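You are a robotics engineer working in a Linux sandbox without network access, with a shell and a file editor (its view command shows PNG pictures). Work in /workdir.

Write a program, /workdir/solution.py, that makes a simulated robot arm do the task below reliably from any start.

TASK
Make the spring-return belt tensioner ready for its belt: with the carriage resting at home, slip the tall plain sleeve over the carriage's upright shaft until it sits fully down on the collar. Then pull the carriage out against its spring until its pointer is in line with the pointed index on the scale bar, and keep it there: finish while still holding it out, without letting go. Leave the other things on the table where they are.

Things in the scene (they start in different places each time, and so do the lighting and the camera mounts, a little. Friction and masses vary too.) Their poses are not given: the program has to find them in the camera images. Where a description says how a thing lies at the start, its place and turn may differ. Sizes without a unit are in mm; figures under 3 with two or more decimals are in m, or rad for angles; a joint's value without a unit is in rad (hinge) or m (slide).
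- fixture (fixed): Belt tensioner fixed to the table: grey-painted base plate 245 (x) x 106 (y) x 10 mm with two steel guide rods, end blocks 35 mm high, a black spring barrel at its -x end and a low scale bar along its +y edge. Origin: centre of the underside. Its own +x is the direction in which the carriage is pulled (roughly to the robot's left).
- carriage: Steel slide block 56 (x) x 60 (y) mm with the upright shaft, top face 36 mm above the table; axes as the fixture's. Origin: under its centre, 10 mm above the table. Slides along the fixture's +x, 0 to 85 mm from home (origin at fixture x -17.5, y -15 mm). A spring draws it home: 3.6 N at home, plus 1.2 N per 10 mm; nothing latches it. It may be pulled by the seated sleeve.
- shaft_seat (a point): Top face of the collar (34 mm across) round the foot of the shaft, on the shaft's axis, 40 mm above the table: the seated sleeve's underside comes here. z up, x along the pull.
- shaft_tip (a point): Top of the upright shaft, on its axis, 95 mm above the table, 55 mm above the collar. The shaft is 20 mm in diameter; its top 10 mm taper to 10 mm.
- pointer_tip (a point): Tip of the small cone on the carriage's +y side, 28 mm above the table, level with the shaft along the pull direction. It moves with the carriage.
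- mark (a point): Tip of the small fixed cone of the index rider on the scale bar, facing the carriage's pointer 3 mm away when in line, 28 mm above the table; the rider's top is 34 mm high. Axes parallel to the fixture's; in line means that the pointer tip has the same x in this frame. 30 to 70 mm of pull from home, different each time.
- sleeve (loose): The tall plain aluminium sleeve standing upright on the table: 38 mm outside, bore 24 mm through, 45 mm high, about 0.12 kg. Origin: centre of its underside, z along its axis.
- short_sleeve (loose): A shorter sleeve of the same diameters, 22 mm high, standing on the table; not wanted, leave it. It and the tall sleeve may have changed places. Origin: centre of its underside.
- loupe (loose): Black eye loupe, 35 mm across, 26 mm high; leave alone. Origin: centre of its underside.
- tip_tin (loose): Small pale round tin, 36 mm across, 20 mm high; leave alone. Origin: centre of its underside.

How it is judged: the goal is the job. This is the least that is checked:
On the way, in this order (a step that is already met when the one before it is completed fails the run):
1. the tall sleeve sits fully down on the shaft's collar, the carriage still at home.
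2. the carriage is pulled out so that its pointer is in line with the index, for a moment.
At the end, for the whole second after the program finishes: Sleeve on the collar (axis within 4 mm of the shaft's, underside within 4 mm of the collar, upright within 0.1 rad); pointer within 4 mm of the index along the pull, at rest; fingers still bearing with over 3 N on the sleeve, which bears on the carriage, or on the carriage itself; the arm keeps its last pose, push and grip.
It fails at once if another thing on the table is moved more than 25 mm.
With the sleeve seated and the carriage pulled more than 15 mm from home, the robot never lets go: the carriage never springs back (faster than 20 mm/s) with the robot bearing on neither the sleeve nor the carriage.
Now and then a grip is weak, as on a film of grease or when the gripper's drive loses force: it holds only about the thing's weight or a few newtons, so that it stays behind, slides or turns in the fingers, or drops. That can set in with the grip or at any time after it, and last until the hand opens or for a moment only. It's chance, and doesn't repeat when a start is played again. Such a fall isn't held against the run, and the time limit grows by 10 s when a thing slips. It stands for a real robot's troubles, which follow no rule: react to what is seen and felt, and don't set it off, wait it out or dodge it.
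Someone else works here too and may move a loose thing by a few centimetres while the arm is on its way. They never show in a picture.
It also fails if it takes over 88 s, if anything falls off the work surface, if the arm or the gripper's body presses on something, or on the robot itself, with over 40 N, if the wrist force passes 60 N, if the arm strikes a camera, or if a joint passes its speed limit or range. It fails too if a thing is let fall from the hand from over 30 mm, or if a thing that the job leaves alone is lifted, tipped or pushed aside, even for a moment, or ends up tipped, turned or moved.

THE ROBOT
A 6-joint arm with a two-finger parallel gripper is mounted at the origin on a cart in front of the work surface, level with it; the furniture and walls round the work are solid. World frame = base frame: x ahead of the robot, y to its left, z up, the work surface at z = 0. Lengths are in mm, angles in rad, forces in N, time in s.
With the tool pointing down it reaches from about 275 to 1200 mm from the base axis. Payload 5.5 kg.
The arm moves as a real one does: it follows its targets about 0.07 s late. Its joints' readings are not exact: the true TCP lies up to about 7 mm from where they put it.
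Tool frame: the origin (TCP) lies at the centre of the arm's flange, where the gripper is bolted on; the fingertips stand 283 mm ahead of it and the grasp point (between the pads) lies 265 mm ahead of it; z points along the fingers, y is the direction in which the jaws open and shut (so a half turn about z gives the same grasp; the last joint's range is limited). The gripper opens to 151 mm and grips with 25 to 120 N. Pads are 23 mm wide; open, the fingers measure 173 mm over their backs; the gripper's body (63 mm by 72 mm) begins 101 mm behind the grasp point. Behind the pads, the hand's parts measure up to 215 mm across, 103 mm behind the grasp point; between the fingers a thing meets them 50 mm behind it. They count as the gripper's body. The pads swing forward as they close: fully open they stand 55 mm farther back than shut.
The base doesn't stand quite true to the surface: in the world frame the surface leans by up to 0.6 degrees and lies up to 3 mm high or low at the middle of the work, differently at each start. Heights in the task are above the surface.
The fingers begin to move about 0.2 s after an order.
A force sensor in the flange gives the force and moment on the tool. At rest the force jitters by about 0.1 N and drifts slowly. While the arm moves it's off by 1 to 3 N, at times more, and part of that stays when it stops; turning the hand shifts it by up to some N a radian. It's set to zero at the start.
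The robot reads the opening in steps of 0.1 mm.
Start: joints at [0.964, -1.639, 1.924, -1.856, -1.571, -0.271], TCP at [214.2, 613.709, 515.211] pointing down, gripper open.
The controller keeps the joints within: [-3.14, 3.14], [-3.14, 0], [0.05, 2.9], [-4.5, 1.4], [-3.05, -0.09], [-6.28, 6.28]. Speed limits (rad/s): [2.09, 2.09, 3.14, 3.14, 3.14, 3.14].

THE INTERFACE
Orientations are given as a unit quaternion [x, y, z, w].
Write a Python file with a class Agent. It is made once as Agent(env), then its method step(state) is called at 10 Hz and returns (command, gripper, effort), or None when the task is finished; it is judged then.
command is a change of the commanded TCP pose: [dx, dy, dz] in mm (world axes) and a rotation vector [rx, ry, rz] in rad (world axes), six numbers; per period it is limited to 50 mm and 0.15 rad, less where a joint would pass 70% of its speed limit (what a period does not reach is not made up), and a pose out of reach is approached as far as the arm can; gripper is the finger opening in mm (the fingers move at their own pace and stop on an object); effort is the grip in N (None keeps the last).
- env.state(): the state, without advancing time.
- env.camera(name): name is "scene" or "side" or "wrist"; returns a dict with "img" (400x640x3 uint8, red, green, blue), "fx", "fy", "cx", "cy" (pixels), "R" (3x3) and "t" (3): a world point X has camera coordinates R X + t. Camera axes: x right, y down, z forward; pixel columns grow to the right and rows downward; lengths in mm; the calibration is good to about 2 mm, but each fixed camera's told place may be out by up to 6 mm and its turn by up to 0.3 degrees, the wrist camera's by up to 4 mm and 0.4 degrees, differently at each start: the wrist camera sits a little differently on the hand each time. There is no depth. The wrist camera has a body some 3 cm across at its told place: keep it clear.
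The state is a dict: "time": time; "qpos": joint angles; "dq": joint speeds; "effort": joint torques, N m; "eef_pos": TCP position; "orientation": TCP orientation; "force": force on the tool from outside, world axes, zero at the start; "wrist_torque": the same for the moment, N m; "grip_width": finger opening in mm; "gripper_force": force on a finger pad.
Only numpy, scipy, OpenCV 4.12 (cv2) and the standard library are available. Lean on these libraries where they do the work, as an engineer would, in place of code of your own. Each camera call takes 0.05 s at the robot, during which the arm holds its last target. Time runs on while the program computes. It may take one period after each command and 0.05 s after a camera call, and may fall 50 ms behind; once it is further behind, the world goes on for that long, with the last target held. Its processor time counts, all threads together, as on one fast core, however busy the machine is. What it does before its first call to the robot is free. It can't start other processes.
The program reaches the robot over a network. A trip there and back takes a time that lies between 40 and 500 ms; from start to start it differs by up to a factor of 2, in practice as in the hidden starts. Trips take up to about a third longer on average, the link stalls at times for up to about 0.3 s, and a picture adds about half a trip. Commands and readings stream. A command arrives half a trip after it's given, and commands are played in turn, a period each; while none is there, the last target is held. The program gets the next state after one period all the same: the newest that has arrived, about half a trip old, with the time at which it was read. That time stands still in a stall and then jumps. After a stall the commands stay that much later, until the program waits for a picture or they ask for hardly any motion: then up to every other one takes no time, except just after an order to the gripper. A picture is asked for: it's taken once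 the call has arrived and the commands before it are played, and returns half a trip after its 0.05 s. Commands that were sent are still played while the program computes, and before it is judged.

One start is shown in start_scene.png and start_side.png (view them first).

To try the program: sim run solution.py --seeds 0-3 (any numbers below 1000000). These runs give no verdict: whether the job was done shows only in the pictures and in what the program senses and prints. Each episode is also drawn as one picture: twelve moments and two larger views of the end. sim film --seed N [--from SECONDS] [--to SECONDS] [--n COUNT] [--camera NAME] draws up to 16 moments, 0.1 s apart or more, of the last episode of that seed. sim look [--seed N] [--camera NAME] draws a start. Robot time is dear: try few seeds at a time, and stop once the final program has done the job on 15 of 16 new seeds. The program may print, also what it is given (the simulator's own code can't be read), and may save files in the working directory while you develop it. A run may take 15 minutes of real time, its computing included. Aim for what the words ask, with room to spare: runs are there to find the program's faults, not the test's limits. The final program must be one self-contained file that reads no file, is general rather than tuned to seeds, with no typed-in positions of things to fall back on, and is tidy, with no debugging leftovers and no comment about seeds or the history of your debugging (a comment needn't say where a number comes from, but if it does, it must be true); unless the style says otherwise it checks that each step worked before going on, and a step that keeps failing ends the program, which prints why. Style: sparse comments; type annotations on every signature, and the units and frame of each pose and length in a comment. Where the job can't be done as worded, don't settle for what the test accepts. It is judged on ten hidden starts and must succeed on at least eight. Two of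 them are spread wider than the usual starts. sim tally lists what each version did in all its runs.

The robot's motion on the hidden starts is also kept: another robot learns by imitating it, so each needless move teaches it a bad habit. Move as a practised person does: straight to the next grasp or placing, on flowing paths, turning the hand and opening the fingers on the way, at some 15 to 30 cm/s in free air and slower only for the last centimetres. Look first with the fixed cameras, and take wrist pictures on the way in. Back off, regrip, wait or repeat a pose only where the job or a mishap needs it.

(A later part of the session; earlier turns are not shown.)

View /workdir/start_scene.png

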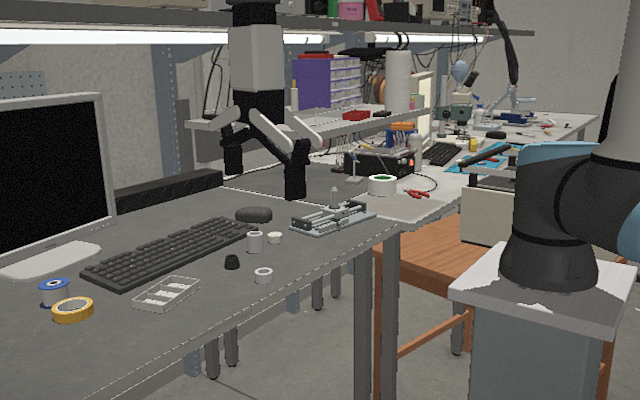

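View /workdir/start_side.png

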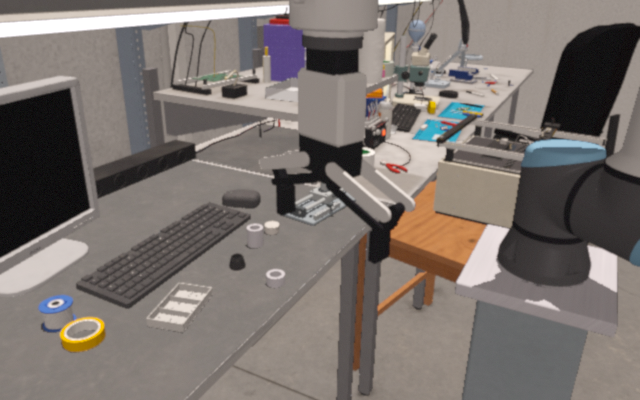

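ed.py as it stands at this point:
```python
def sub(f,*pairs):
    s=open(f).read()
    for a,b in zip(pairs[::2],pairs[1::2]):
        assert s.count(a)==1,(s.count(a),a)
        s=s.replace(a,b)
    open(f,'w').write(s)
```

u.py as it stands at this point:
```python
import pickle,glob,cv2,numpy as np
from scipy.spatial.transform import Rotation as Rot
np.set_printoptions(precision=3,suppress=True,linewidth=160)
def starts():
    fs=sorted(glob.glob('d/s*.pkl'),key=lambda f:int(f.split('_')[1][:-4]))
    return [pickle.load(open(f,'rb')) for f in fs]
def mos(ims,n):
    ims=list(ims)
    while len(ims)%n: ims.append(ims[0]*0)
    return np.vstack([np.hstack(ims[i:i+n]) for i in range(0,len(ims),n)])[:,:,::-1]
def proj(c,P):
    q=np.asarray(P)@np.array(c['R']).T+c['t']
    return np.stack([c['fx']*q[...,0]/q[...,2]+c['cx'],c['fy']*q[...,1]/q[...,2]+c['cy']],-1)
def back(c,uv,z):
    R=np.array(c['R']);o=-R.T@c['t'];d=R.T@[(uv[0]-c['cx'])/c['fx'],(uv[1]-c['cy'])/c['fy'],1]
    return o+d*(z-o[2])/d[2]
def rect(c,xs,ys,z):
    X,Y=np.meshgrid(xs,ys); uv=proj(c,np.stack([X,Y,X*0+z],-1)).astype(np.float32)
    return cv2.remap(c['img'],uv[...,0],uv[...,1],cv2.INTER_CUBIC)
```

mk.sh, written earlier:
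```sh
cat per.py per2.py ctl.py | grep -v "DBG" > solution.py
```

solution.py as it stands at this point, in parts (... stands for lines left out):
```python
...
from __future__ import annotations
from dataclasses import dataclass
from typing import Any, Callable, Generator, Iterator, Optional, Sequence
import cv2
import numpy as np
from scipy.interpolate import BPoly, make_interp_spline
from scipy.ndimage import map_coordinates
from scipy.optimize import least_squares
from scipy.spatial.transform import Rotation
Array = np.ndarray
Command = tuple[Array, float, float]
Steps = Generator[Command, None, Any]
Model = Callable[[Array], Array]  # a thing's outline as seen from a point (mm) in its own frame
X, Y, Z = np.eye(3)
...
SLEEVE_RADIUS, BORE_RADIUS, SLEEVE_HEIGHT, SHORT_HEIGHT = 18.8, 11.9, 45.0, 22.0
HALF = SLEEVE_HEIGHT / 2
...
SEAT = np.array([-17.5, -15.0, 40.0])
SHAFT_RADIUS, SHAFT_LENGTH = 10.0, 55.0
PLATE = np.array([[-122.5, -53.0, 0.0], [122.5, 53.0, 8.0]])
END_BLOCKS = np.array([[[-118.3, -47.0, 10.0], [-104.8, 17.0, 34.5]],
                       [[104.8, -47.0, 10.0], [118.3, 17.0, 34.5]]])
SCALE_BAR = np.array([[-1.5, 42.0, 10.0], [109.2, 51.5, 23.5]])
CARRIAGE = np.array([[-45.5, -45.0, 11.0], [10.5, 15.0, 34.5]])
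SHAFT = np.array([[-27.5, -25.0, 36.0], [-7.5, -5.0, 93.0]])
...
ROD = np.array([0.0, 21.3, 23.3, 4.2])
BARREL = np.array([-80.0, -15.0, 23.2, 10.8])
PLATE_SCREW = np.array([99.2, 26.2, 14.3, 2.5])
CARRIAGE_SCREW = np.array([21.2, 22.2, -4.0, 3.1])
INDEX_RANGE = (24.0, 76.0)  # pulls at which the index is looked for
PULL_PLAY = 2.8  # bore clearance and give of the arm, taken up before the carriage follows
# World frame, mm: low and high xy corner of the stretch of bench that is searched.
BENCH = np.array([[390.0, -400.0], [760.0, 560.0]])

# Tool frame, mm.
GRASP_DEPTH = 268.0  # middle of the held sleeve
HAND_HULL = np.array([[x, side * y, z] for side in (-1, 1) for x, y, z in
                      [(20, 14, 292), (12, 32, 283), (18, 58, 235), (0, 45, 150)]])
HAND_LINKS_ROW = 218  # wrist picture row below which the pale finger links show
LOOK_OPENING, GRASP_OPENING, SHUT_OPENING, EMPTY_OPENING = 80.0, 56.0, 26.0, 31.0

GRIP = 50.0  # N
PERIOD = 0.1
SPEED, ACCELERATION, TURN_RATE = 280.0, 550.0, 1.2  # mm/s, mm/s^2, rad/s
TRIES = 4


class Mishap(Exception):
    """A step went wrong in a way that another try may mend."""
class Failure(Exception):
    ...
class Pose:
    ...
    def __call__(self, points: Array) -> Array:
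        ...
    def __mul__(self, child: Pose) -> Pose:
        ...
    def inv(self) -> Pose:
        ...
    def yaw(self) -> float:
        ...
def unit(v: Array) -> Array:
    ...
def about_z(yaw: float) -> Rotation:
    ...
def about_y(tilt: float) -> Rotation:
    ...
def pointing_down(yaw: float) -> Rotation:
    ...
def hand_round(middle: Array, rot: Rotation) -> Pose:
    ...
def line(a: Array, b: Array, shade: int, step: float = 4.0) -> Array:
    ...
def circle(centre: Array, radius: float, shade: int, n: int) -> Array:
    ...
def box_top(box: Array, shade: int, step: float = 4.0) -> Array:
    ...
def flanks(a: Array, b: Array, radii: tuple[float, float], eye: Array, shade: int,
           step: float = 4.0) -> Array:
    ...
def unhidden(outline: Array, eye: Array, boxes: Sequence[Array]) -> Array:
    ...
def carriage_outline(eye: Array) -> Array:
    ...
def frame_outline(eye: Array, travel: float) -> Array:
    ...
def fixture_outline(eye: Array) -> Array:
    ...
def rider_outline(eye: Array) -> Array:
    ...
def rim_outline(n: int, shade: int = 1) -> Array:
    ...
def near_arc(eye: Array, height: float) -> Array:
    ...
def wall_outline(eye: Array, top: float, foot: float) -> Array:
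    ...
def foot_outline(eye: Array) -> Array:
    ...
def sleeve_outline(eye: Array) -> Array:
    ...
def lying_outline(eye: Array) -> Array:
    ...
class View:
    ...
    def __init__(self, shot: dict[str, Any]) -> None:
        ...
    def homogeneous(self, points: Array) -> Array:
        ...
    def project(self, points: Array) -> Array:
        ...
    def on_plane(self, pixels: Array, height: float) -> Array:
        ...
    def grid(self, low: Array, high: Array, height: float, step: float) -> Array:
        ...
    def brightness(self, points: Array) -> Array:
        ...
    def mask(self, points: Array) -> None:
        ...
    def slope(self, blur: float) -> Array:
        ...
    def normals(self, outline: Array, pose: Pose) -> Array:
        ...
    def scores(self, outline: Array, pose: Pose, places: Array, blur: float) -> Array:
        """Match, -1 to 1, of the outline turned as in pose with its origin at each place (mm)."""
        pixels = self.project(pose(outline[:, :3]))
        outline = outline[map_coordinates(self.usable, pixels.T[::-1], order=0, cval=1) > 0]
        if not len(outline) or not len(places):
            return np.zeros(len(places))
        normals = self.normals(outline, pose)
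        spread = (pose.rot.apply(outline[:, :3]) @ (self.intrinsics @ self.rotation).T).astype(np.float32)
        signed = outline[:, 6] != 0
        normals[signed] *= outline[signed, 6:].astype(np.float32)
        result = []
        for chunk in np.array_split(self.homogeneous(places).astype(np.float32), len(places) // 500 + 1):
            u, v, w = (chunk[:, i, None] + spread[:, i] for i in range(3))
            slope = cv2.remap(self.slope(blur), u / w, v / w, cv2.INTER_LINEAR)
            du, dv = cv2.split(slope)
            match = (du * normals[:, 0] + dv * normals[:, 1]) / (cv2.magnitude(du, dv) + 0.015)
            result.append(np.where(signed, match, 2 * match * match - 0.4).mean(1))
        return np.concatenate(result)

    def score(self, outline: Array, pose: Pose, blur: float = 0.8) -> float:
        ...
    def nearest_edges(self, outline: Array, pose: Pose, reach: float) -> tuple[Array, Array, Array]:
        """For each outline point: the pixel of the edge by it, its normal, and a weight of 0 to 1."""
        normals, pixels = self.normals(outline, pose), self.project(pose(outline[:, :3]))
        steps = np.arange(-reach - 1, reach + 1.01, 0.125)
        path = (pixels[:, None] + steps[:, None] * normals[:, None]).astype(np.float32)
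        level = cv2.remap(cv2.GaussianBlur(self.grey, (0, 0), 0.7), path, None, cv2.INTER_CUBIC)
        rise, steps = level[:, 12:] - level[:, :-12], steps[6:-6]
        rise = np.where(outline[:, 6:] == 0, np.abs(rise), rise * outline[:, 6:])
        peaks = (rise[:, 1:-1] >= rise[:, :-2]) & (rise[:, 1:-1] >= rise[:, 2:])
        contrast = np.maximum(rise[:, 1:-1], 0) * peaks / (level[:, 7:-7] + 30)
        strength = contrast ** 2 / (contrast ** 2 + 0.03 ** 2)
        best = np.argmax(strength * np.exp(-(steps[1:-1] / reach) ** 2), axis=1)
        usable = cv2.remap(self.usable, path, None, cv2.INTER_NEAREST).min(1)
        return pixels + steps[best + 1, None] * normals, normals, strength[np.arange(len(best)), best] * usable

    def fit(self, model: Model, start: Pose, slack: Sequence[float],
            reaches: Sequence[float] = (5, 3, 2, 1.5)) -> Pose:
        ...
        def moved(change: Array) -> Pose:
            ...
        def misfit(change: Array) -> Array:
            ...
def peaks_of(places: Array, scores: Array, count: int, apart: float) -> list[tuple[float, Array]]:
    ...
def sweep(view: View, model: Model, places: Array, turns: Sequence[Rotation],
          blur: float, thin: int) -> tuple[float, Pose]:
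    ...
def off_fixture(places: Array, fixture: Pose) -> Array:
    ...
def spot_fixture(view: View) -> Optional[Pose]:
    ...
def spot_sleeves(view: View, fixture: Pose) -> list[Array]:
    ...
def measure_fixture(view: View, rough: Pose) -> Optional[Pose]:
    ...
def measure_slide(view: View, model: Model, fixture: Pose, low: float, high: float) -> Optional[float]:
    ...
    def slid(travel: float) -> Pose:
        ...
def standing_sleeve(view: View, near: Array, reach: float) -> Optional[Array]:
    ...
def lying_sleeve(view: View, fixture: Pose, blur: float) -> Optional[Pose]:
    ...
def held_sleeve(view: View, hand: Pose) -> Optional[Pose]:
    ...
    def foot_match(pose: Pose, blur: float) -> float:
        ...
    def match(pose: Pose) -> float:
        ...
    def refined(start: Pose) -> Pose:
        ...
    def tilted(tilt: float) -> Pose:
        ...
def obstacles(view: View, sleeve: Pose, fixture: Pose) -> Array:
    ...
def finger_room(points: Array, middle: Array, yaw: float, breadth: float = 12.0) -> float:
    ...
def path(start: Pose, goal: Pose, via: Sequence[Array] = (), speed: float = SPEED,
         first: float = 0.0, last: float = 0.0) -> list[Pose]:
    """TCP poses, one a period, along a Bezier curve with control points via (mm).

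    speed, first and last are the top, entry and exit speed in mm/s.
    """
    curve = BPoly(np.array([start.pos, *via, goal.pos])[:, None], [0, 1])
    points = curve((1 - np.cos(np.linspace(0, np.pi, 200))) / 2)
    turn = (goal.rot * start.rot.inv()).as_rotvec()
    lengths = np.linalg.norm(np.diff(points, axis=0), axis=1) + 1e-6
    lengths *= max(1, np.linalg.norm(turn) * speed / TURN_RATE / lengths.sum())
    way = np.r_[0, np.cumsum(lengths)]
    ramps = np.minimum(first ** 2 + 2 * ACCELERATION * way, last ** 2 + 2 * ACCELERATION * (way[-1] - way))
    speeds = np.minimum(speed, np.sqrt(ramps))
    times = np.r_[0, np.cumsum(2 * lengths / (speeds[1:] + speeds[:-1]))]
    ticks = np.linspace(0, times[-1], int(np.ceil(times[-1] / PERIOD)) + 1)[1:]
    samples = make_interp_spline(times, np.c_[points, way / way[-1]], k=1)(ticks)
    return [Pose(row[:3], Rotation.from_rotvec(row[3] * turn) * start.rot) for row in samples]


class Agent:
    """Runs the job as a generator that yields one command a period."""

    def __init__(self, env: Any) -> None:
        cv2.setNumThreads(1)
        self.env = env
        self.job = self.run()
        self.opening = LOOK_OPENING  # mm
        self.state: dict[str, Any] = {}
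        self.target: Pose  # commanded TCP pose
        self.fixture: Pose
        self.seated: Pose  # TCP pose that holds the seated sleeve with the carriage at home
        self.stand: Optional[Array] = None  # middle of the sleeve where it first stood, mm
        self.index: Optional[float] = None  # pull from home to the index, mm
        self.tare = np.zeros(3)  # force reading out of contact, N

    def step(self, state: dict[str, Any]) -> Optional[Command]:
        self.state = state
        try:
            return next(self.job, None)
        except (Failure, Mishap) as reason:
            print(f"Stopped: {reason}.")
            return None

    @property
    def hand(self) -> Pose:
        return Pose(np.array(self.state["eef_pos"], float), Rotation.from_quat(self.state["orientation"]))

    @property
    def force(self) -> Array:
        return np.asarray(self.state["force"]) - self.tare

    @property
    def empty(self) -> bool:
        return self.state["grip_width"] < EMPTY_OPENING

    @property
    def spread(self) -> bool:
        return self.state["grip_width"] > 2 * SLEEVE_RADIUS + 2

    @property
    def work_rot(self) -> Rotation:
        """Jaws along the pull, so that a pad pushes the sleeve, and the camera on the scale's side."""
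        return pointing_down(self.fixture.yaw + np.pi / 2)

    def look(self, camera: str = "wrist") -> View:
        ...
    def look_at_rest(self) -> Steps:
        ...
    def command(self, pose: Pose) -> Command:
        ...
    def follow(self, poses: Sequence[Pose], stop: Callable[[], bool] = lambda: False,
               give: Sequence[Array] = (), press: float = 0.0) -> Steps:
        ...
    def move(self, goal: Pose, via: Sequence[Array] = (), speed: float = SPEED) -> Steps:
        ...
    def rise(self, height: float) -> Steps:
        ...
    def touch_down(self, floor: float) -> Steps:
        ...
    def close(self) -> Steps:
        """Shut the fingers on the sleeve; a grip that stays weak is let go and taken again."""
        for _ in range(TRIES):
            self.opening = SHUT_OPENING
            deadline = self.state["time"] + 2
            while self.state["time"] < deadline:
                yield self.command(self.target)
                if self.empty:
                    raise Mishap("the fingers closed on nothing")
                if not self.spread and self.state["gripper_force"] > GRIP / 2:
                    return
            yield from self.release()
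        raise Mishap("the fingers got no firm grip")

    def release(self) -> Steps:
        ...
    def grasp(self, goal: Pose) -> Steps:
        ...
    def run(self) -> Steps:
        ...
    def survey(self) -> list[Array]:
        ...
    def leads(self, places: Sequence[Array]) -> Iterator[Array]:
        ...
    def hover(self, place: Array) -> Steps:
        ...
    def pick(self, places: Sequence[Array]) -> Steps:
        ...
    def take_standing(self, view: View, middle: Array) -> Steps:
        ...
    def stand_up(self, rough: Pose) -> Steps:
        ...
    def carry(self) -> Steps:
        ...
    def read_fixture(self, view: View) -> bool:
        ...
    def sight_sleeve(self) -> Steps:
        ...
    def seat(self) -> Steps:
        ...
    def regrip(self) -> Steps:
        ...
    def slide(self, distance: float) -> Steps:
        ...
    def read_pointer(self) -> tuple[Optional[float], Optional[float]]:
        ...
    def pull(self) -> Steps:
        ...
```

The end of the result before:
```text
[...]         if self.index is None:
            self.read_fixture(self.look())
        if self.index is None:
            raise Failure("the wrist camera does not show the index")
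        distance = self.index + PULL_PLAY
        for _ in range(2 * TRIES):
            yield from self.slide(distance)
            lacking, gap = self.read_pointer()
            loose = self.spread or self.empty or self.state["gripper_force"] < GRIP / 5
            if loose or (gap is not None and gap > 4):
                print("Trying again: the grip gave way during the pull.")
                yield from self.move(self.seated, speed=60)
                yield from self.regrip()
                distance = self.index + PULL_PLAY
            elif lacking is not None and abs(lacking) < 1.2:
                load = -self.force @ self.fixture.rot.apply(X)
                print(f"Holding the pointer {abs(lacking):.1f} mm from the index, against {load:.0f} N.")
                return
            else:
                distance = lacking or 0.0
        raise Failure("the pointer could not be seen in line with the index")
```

```bash
cd /workdir; python3 - <<'E'
from ed import sub
sub('per.py','"""Match, -1 to 1, of the outline turned as in pose with its origin at each place (mm)."""','"""Match (about 1 if good) of the outline, turned as in pose, with its origin at each place (mm)."""',
'path = (pixels','probes = (pixels','0.7), path, None','0.7), probes, None','self.usable, path, None','self.usable, probes, None',
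'''HAND_LINKS_ROW = 218  # wrist picture row below which the pale finger links show
''','','''GRIP = 50.0  # N
PERIOD = 0.1''','''HAND_LINKS_ROW = 218  # wrist picture row below which the pale finger links show
GRIP = 50.0  # N
PERIOD = 0.1  # s''')
sub('ctl.py','''            deadline = self.state["time"] + 2
            while self.state["time"] < deadline:
                yield self.command(self.target)
                if self.empty:
                    raise Mishap("the fingers closed on nothing")
                if not self.spread and self.state["gripper_force"] > GRIP / 2:
                    return
''','''            yield from self.follow([self.target] * 25, lambda: not self.spread)
            yield from self.follow([self.target] * 5, lambda: self.empty or self.firm)
            if self.empty:
                raise Mishap("the fingers closed on nothing")
            if self.firm:
                return
''','a grip that stays weak is','a weak grip is','''    @property
    def work_rot''','''    @property
    def firm(self) -> bool:
        return not self.spread and self.state["gripper_force"] > GRIP / 2

    @property
    def work_rot''')
E
sh mk.sh; sim run solution.py --seeds 100-107 | sed 's/(forces smoothed.*limit)//' | grep -v -e printed: -e drawn
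```

```text
seed 100: ran (16.43 s, 0.75 s of it while the program computed)
  peaks : {'wrist_N': 12.51, 'joint_speed': 0.47}
    Holding the pointer 0.2 mm from the index, against 13 N.
seed 101: ran (14.87 s, 0.72 s of it while the program computed)
  peaks : {'wrist_N': 15.36, 'joint_speed': 0.5}
    Holding the pointer 0.2 mm from the index, against 9 N.
seed 102: ran (14.7 s, 0.71 s of it while the program computed)
  peaks : {'wrist_N': 13.89, 'joint_speed': 0.45}; upsets: ['sleeve was moved 26 mm at 2.5 s']
    Holding the pointer 0.4 mm from the index, against 11 N.
seed 103: ran (15.8 s, 0.72 s of it while the program computed)
  peaks : {'wrist_N': 14.71, 'joint_speed': 0.48}; upsets: ['sleeve was moved 18 mm at 2.6 s']
    Holding the pointer 0.1 mm from the index, against 12 N.
seed 104: ran (14.03 s, 0.72 s of it while the program computed)
  peaks : {'wrist_N': 16.03, 'joint_speed': 0.5}
    Holding the pointer 0.8 mm from the index, against 10 N.
seed 105: ran (16.02 s, 0.72 s of it while the program computed)
  peaks : {'wrist_N': 14.32, 'joint_speed': 0.45}; upsets: ['sleeve was moved 29 mm at 2.6 s']
    Holding the pointer 0.2 mm from the index, against 10 N.
seed 106: ran (16.23 s, 0.72 s of it while the program computed)
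  peaks : {'wrist_N': 14.82, 'joint_speed': 0.48}
    Holding the pointer 0.2 mm from the index, against 12 N.
seed 107: ran (15.08 s, 0.75 s of it while the program computed)
  peaks : {'wrist_N': 13.24, 'joint_speed': 0.5}
    Holding the pointer 0.1 mm from the index, against 10 N.
8 run
```

```bash
cd /workdir; sim run solution.py --seeds 108-115 | sed 's/(forces smoothed.*limit)//' | grep -v -e printed: -e drawn; cat > e.py <<'E'
from u import *
ims=[]
for s in range(100,116):
    im=cv2.imread(sorted(glob.glob(f'pics/film_*_{s}.png'))[-1])[:,:,::-1]
    a=cv2.resize(im[765:995,215:385],(255,345),interpolation=cv2.INTER_CUBIC);b=cv2.resize(im[880:1030,780:970],(437,345),interpolation=cv2.INTER_CUBIC)
    t=np.hstack([a,b]).copy();cv2.putText(t,str(s),(5,20),0,.7,(255,255,0),2);ims.append(t)
cv2.imwrite('a.png',mos(ims,3))
E
python3 e.py; sim tally | tail -8
```

View /workdir/a.png

```text
seed 108: ran (15.31 s, 0.73 s of it while the program computed)
  peaks : {'wrist_N': 12.73, 'joint_speed': 0.42}; upsets: ['sleeve was moved 27 mm at 2.8 s']
    Holding the pointer 0.1 mm from the index, against 8 N.
seed 109: ran (14.57 s, 0.72 s of it while the program computed)
  peaks : {'wrist_N': 10.44, 'joint_speed': 0.47}
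    Holding the pointer 0.5 mm from the index, against 10 N.
seed 110: ran (13.62 s, 0.76 s of it while the program computed)
  peaks : {'wrist_N': 13.99, 'joint_speed': 0.47}
    Holding the pointer 0.3 mm from the index, against 9 N.
seed 111: ran (15.28 s, 0.71 s of it while the program computed)
  peaks : {'wrist_N': 13.17, 'joint_speed': 0.47}
    Holding the pointer 0.4 mm from the index, against 11 N.
seed 112: ran (15.22 s, 0.73 s of it while the program computed)
  peaks : {'wrist_N': 14.07, 'joint_speed': 0.4}
    Holding the pointer 0.0 mm from the index, against 8 N.
seed 113: ran (13.98 s, 0.68 s of it while the program computed)
  peaks : {'wrist_N': 11.3, 'joint_speed': 0.53}
    Holding the pointer 1.0 mm from the index, against 11 N.
seed 114: ran (15.12 s, 0.74 s of it while the program computed)
  peaks : {'wrist_N': 15.5, 'joint_speed': 0.52}
    Holding the pointer 0.4 mm from the index, against 11 N.
seed 115: ran (15.74 s, 0.71 s of it while the program computed)
  peaks : {'wrist_N': 28.58, 'joint_speed': 0.53}
    Holding the pointer 0.1 mm from the index, against 8 N.
8 run
version 8, dev.py: 4 runs, on seeds 14,19-21; peak wrist force 16 N, highest fall 98 mm, largest shift of a thing to be left alone 0 mm
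version 9, dev.py: 1 runs, on seeds 22; peak wrist force 12 N, highest fall 0 mm, largest shift of a thing to be left alone 0 mm
version 10, dev.py: 1 runs, on seeds 23; peak wrist force 61 N, highest fall 0 mm, largest shift of a thing to be left alone 0 mm
version 11, dev.py: 1 runs, on seeds 24; peak wrist force 62 N, highest fall 39 mm, largest shift of a thing to be left alone 0 mm
version 12, dev.py: 1 runs, on seeds 25; peak wrist force 13 N, highest fall 0 mm, largest shift of a thing to be left alone 0 mm
version 13, dev.py: 1 runs, on seeds 23; peak wrist force 25 N, highest fall 0 mm, largest shift of a thing to be left alone 0 mm
version 14, dev.py: 1 runs, on seeds 24; peak wrist force 30 N, highest fall 30 mm, largest shift of a thing to be left alone 0 mm
version 15, solution.py as it stands: 16 runs, on seeds 100-115; peak wrist force 29 N, highest fall 0 mm, largest shift of a thing to be left alone 0 mm
```

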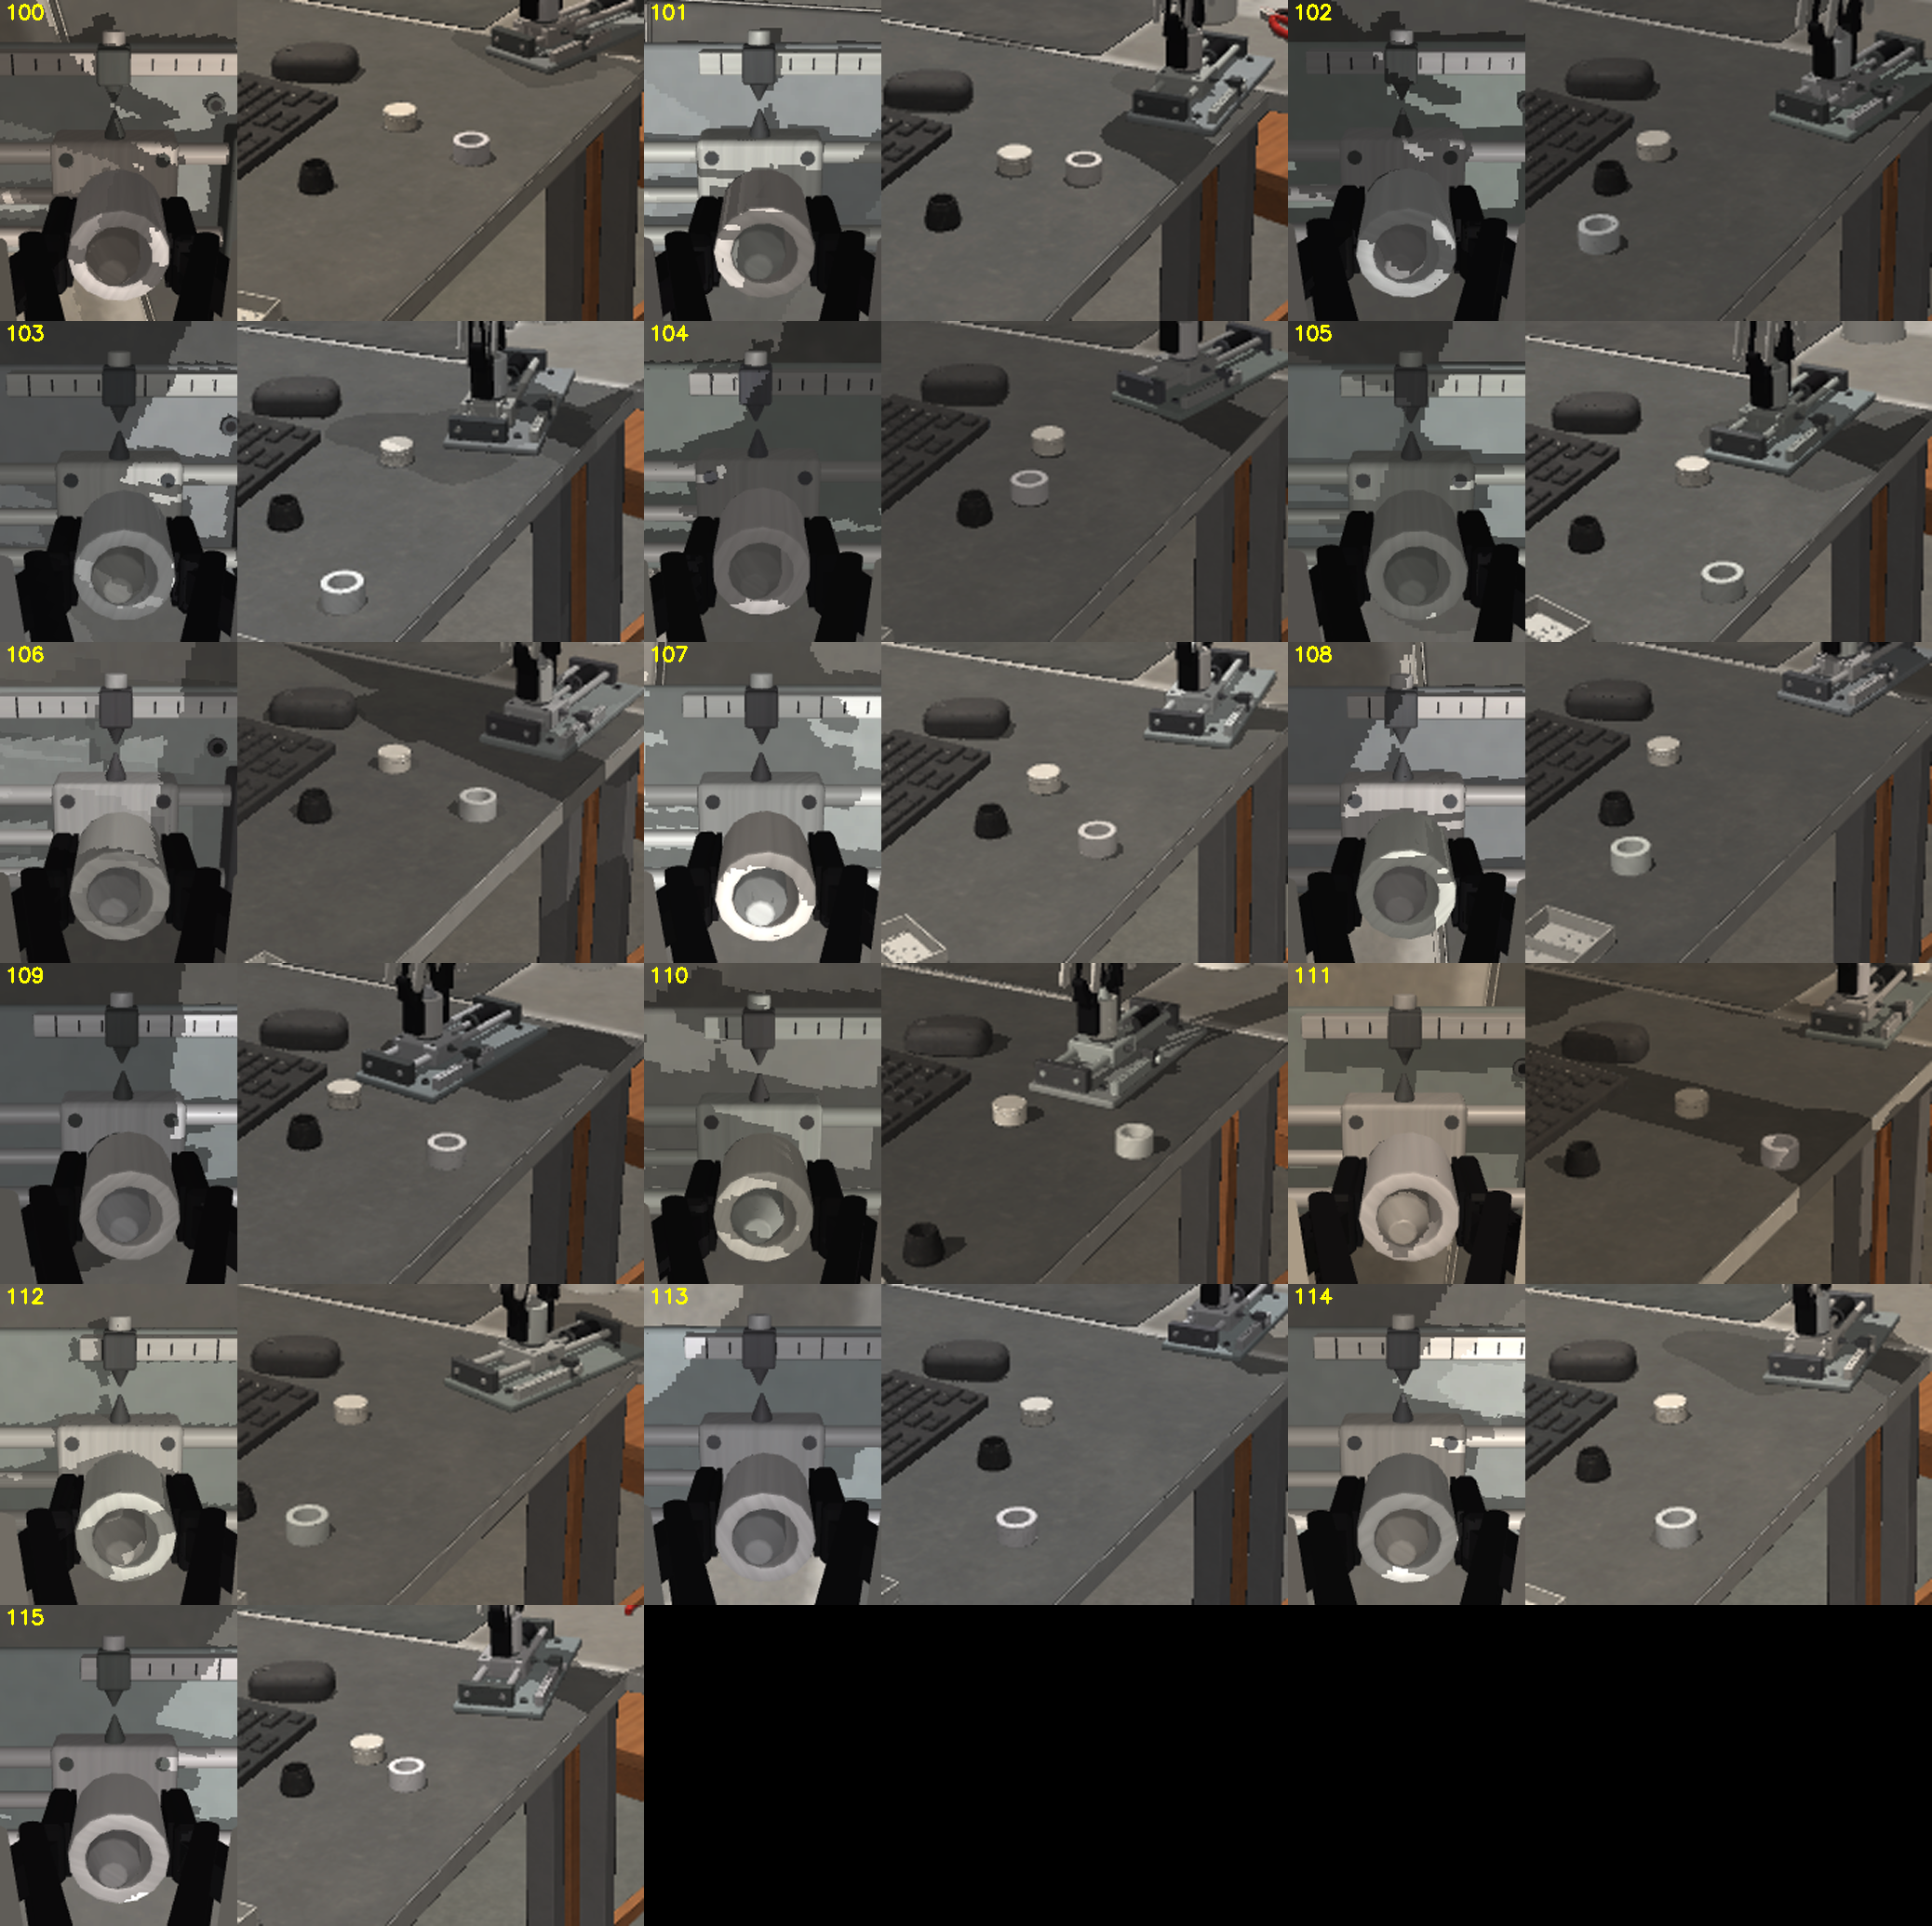

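```bash
cd /workdir; sim tally; grep -n -i -E "dbg|seed|open\(|pickle" solution.py
```

```text
versions 1-3: 23 runs
version 4, dev.py: 4 runs, on seeds 0-3; peak wrist force 32 N, highest fall 0 mm, largest shift of a thing to be left alone 0 mm
version 5, dev.py: 8 runs, on seeds 4-11; peak wrist force 62 N, highest fall 0 mm, largest shift of a thing to be left alone 0 mm
version 6, dev.py: 1 runs, on seeds 11; peak wrist force 45 N, highest fall 0 mm, largest shift of a thing to be left alone 0 mm
version 7, dev.py: 8 runs, on seeds 4,12-18; peak wrist force 17 N, highest fall 0 mm, largest shift of a thing to be left alone 672 mm
version 8, dev.py: 4 runs, on seeds 14,19-21; peak wrist force 16 N, highest fall 98 mm, largest shift of a thing to be left alone 0 mm
version 9, dev.py: 1 runs, on seeds 22; peak wrist force 12 N, highest fall 0 mm, largest shift of a thing to be left alone 0 mm
version 10, dev.py: 1 runs, on seeds 23; peak wrist force 61 N, highest fall 0 mm, largest shift of a thing to be left alone 0 mm
version 11, dev.py: 1 runs, on seeds 24; peak wrist force 62 N, highest fall 39 mm, largest shift of a thing to be left alone 0 mm
version 12, dev.py: 1 runs, on seeds 25; peak wrist force 13 N, highest fall 0 mm, largest shift of a thing to be left alone 0 mm
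version 13, dev.py: 1 runs, on seeds 23; peak wrist force 25 N, highest fall 0 mm, largest shift of a thing to be left alone 0 mm
version 14, dev.py: 1 runs, on seeds 24; peak wrist force 30 N, highest fall 30 mm, largest shift of a thing to be left alone 0 mm
version 15, solution.py as it stands: 16 runs, on seeds 100-115; peak wrist force 29 N, highest fall 0 mm, largest shift of a thing to be left alone 0 mm
```

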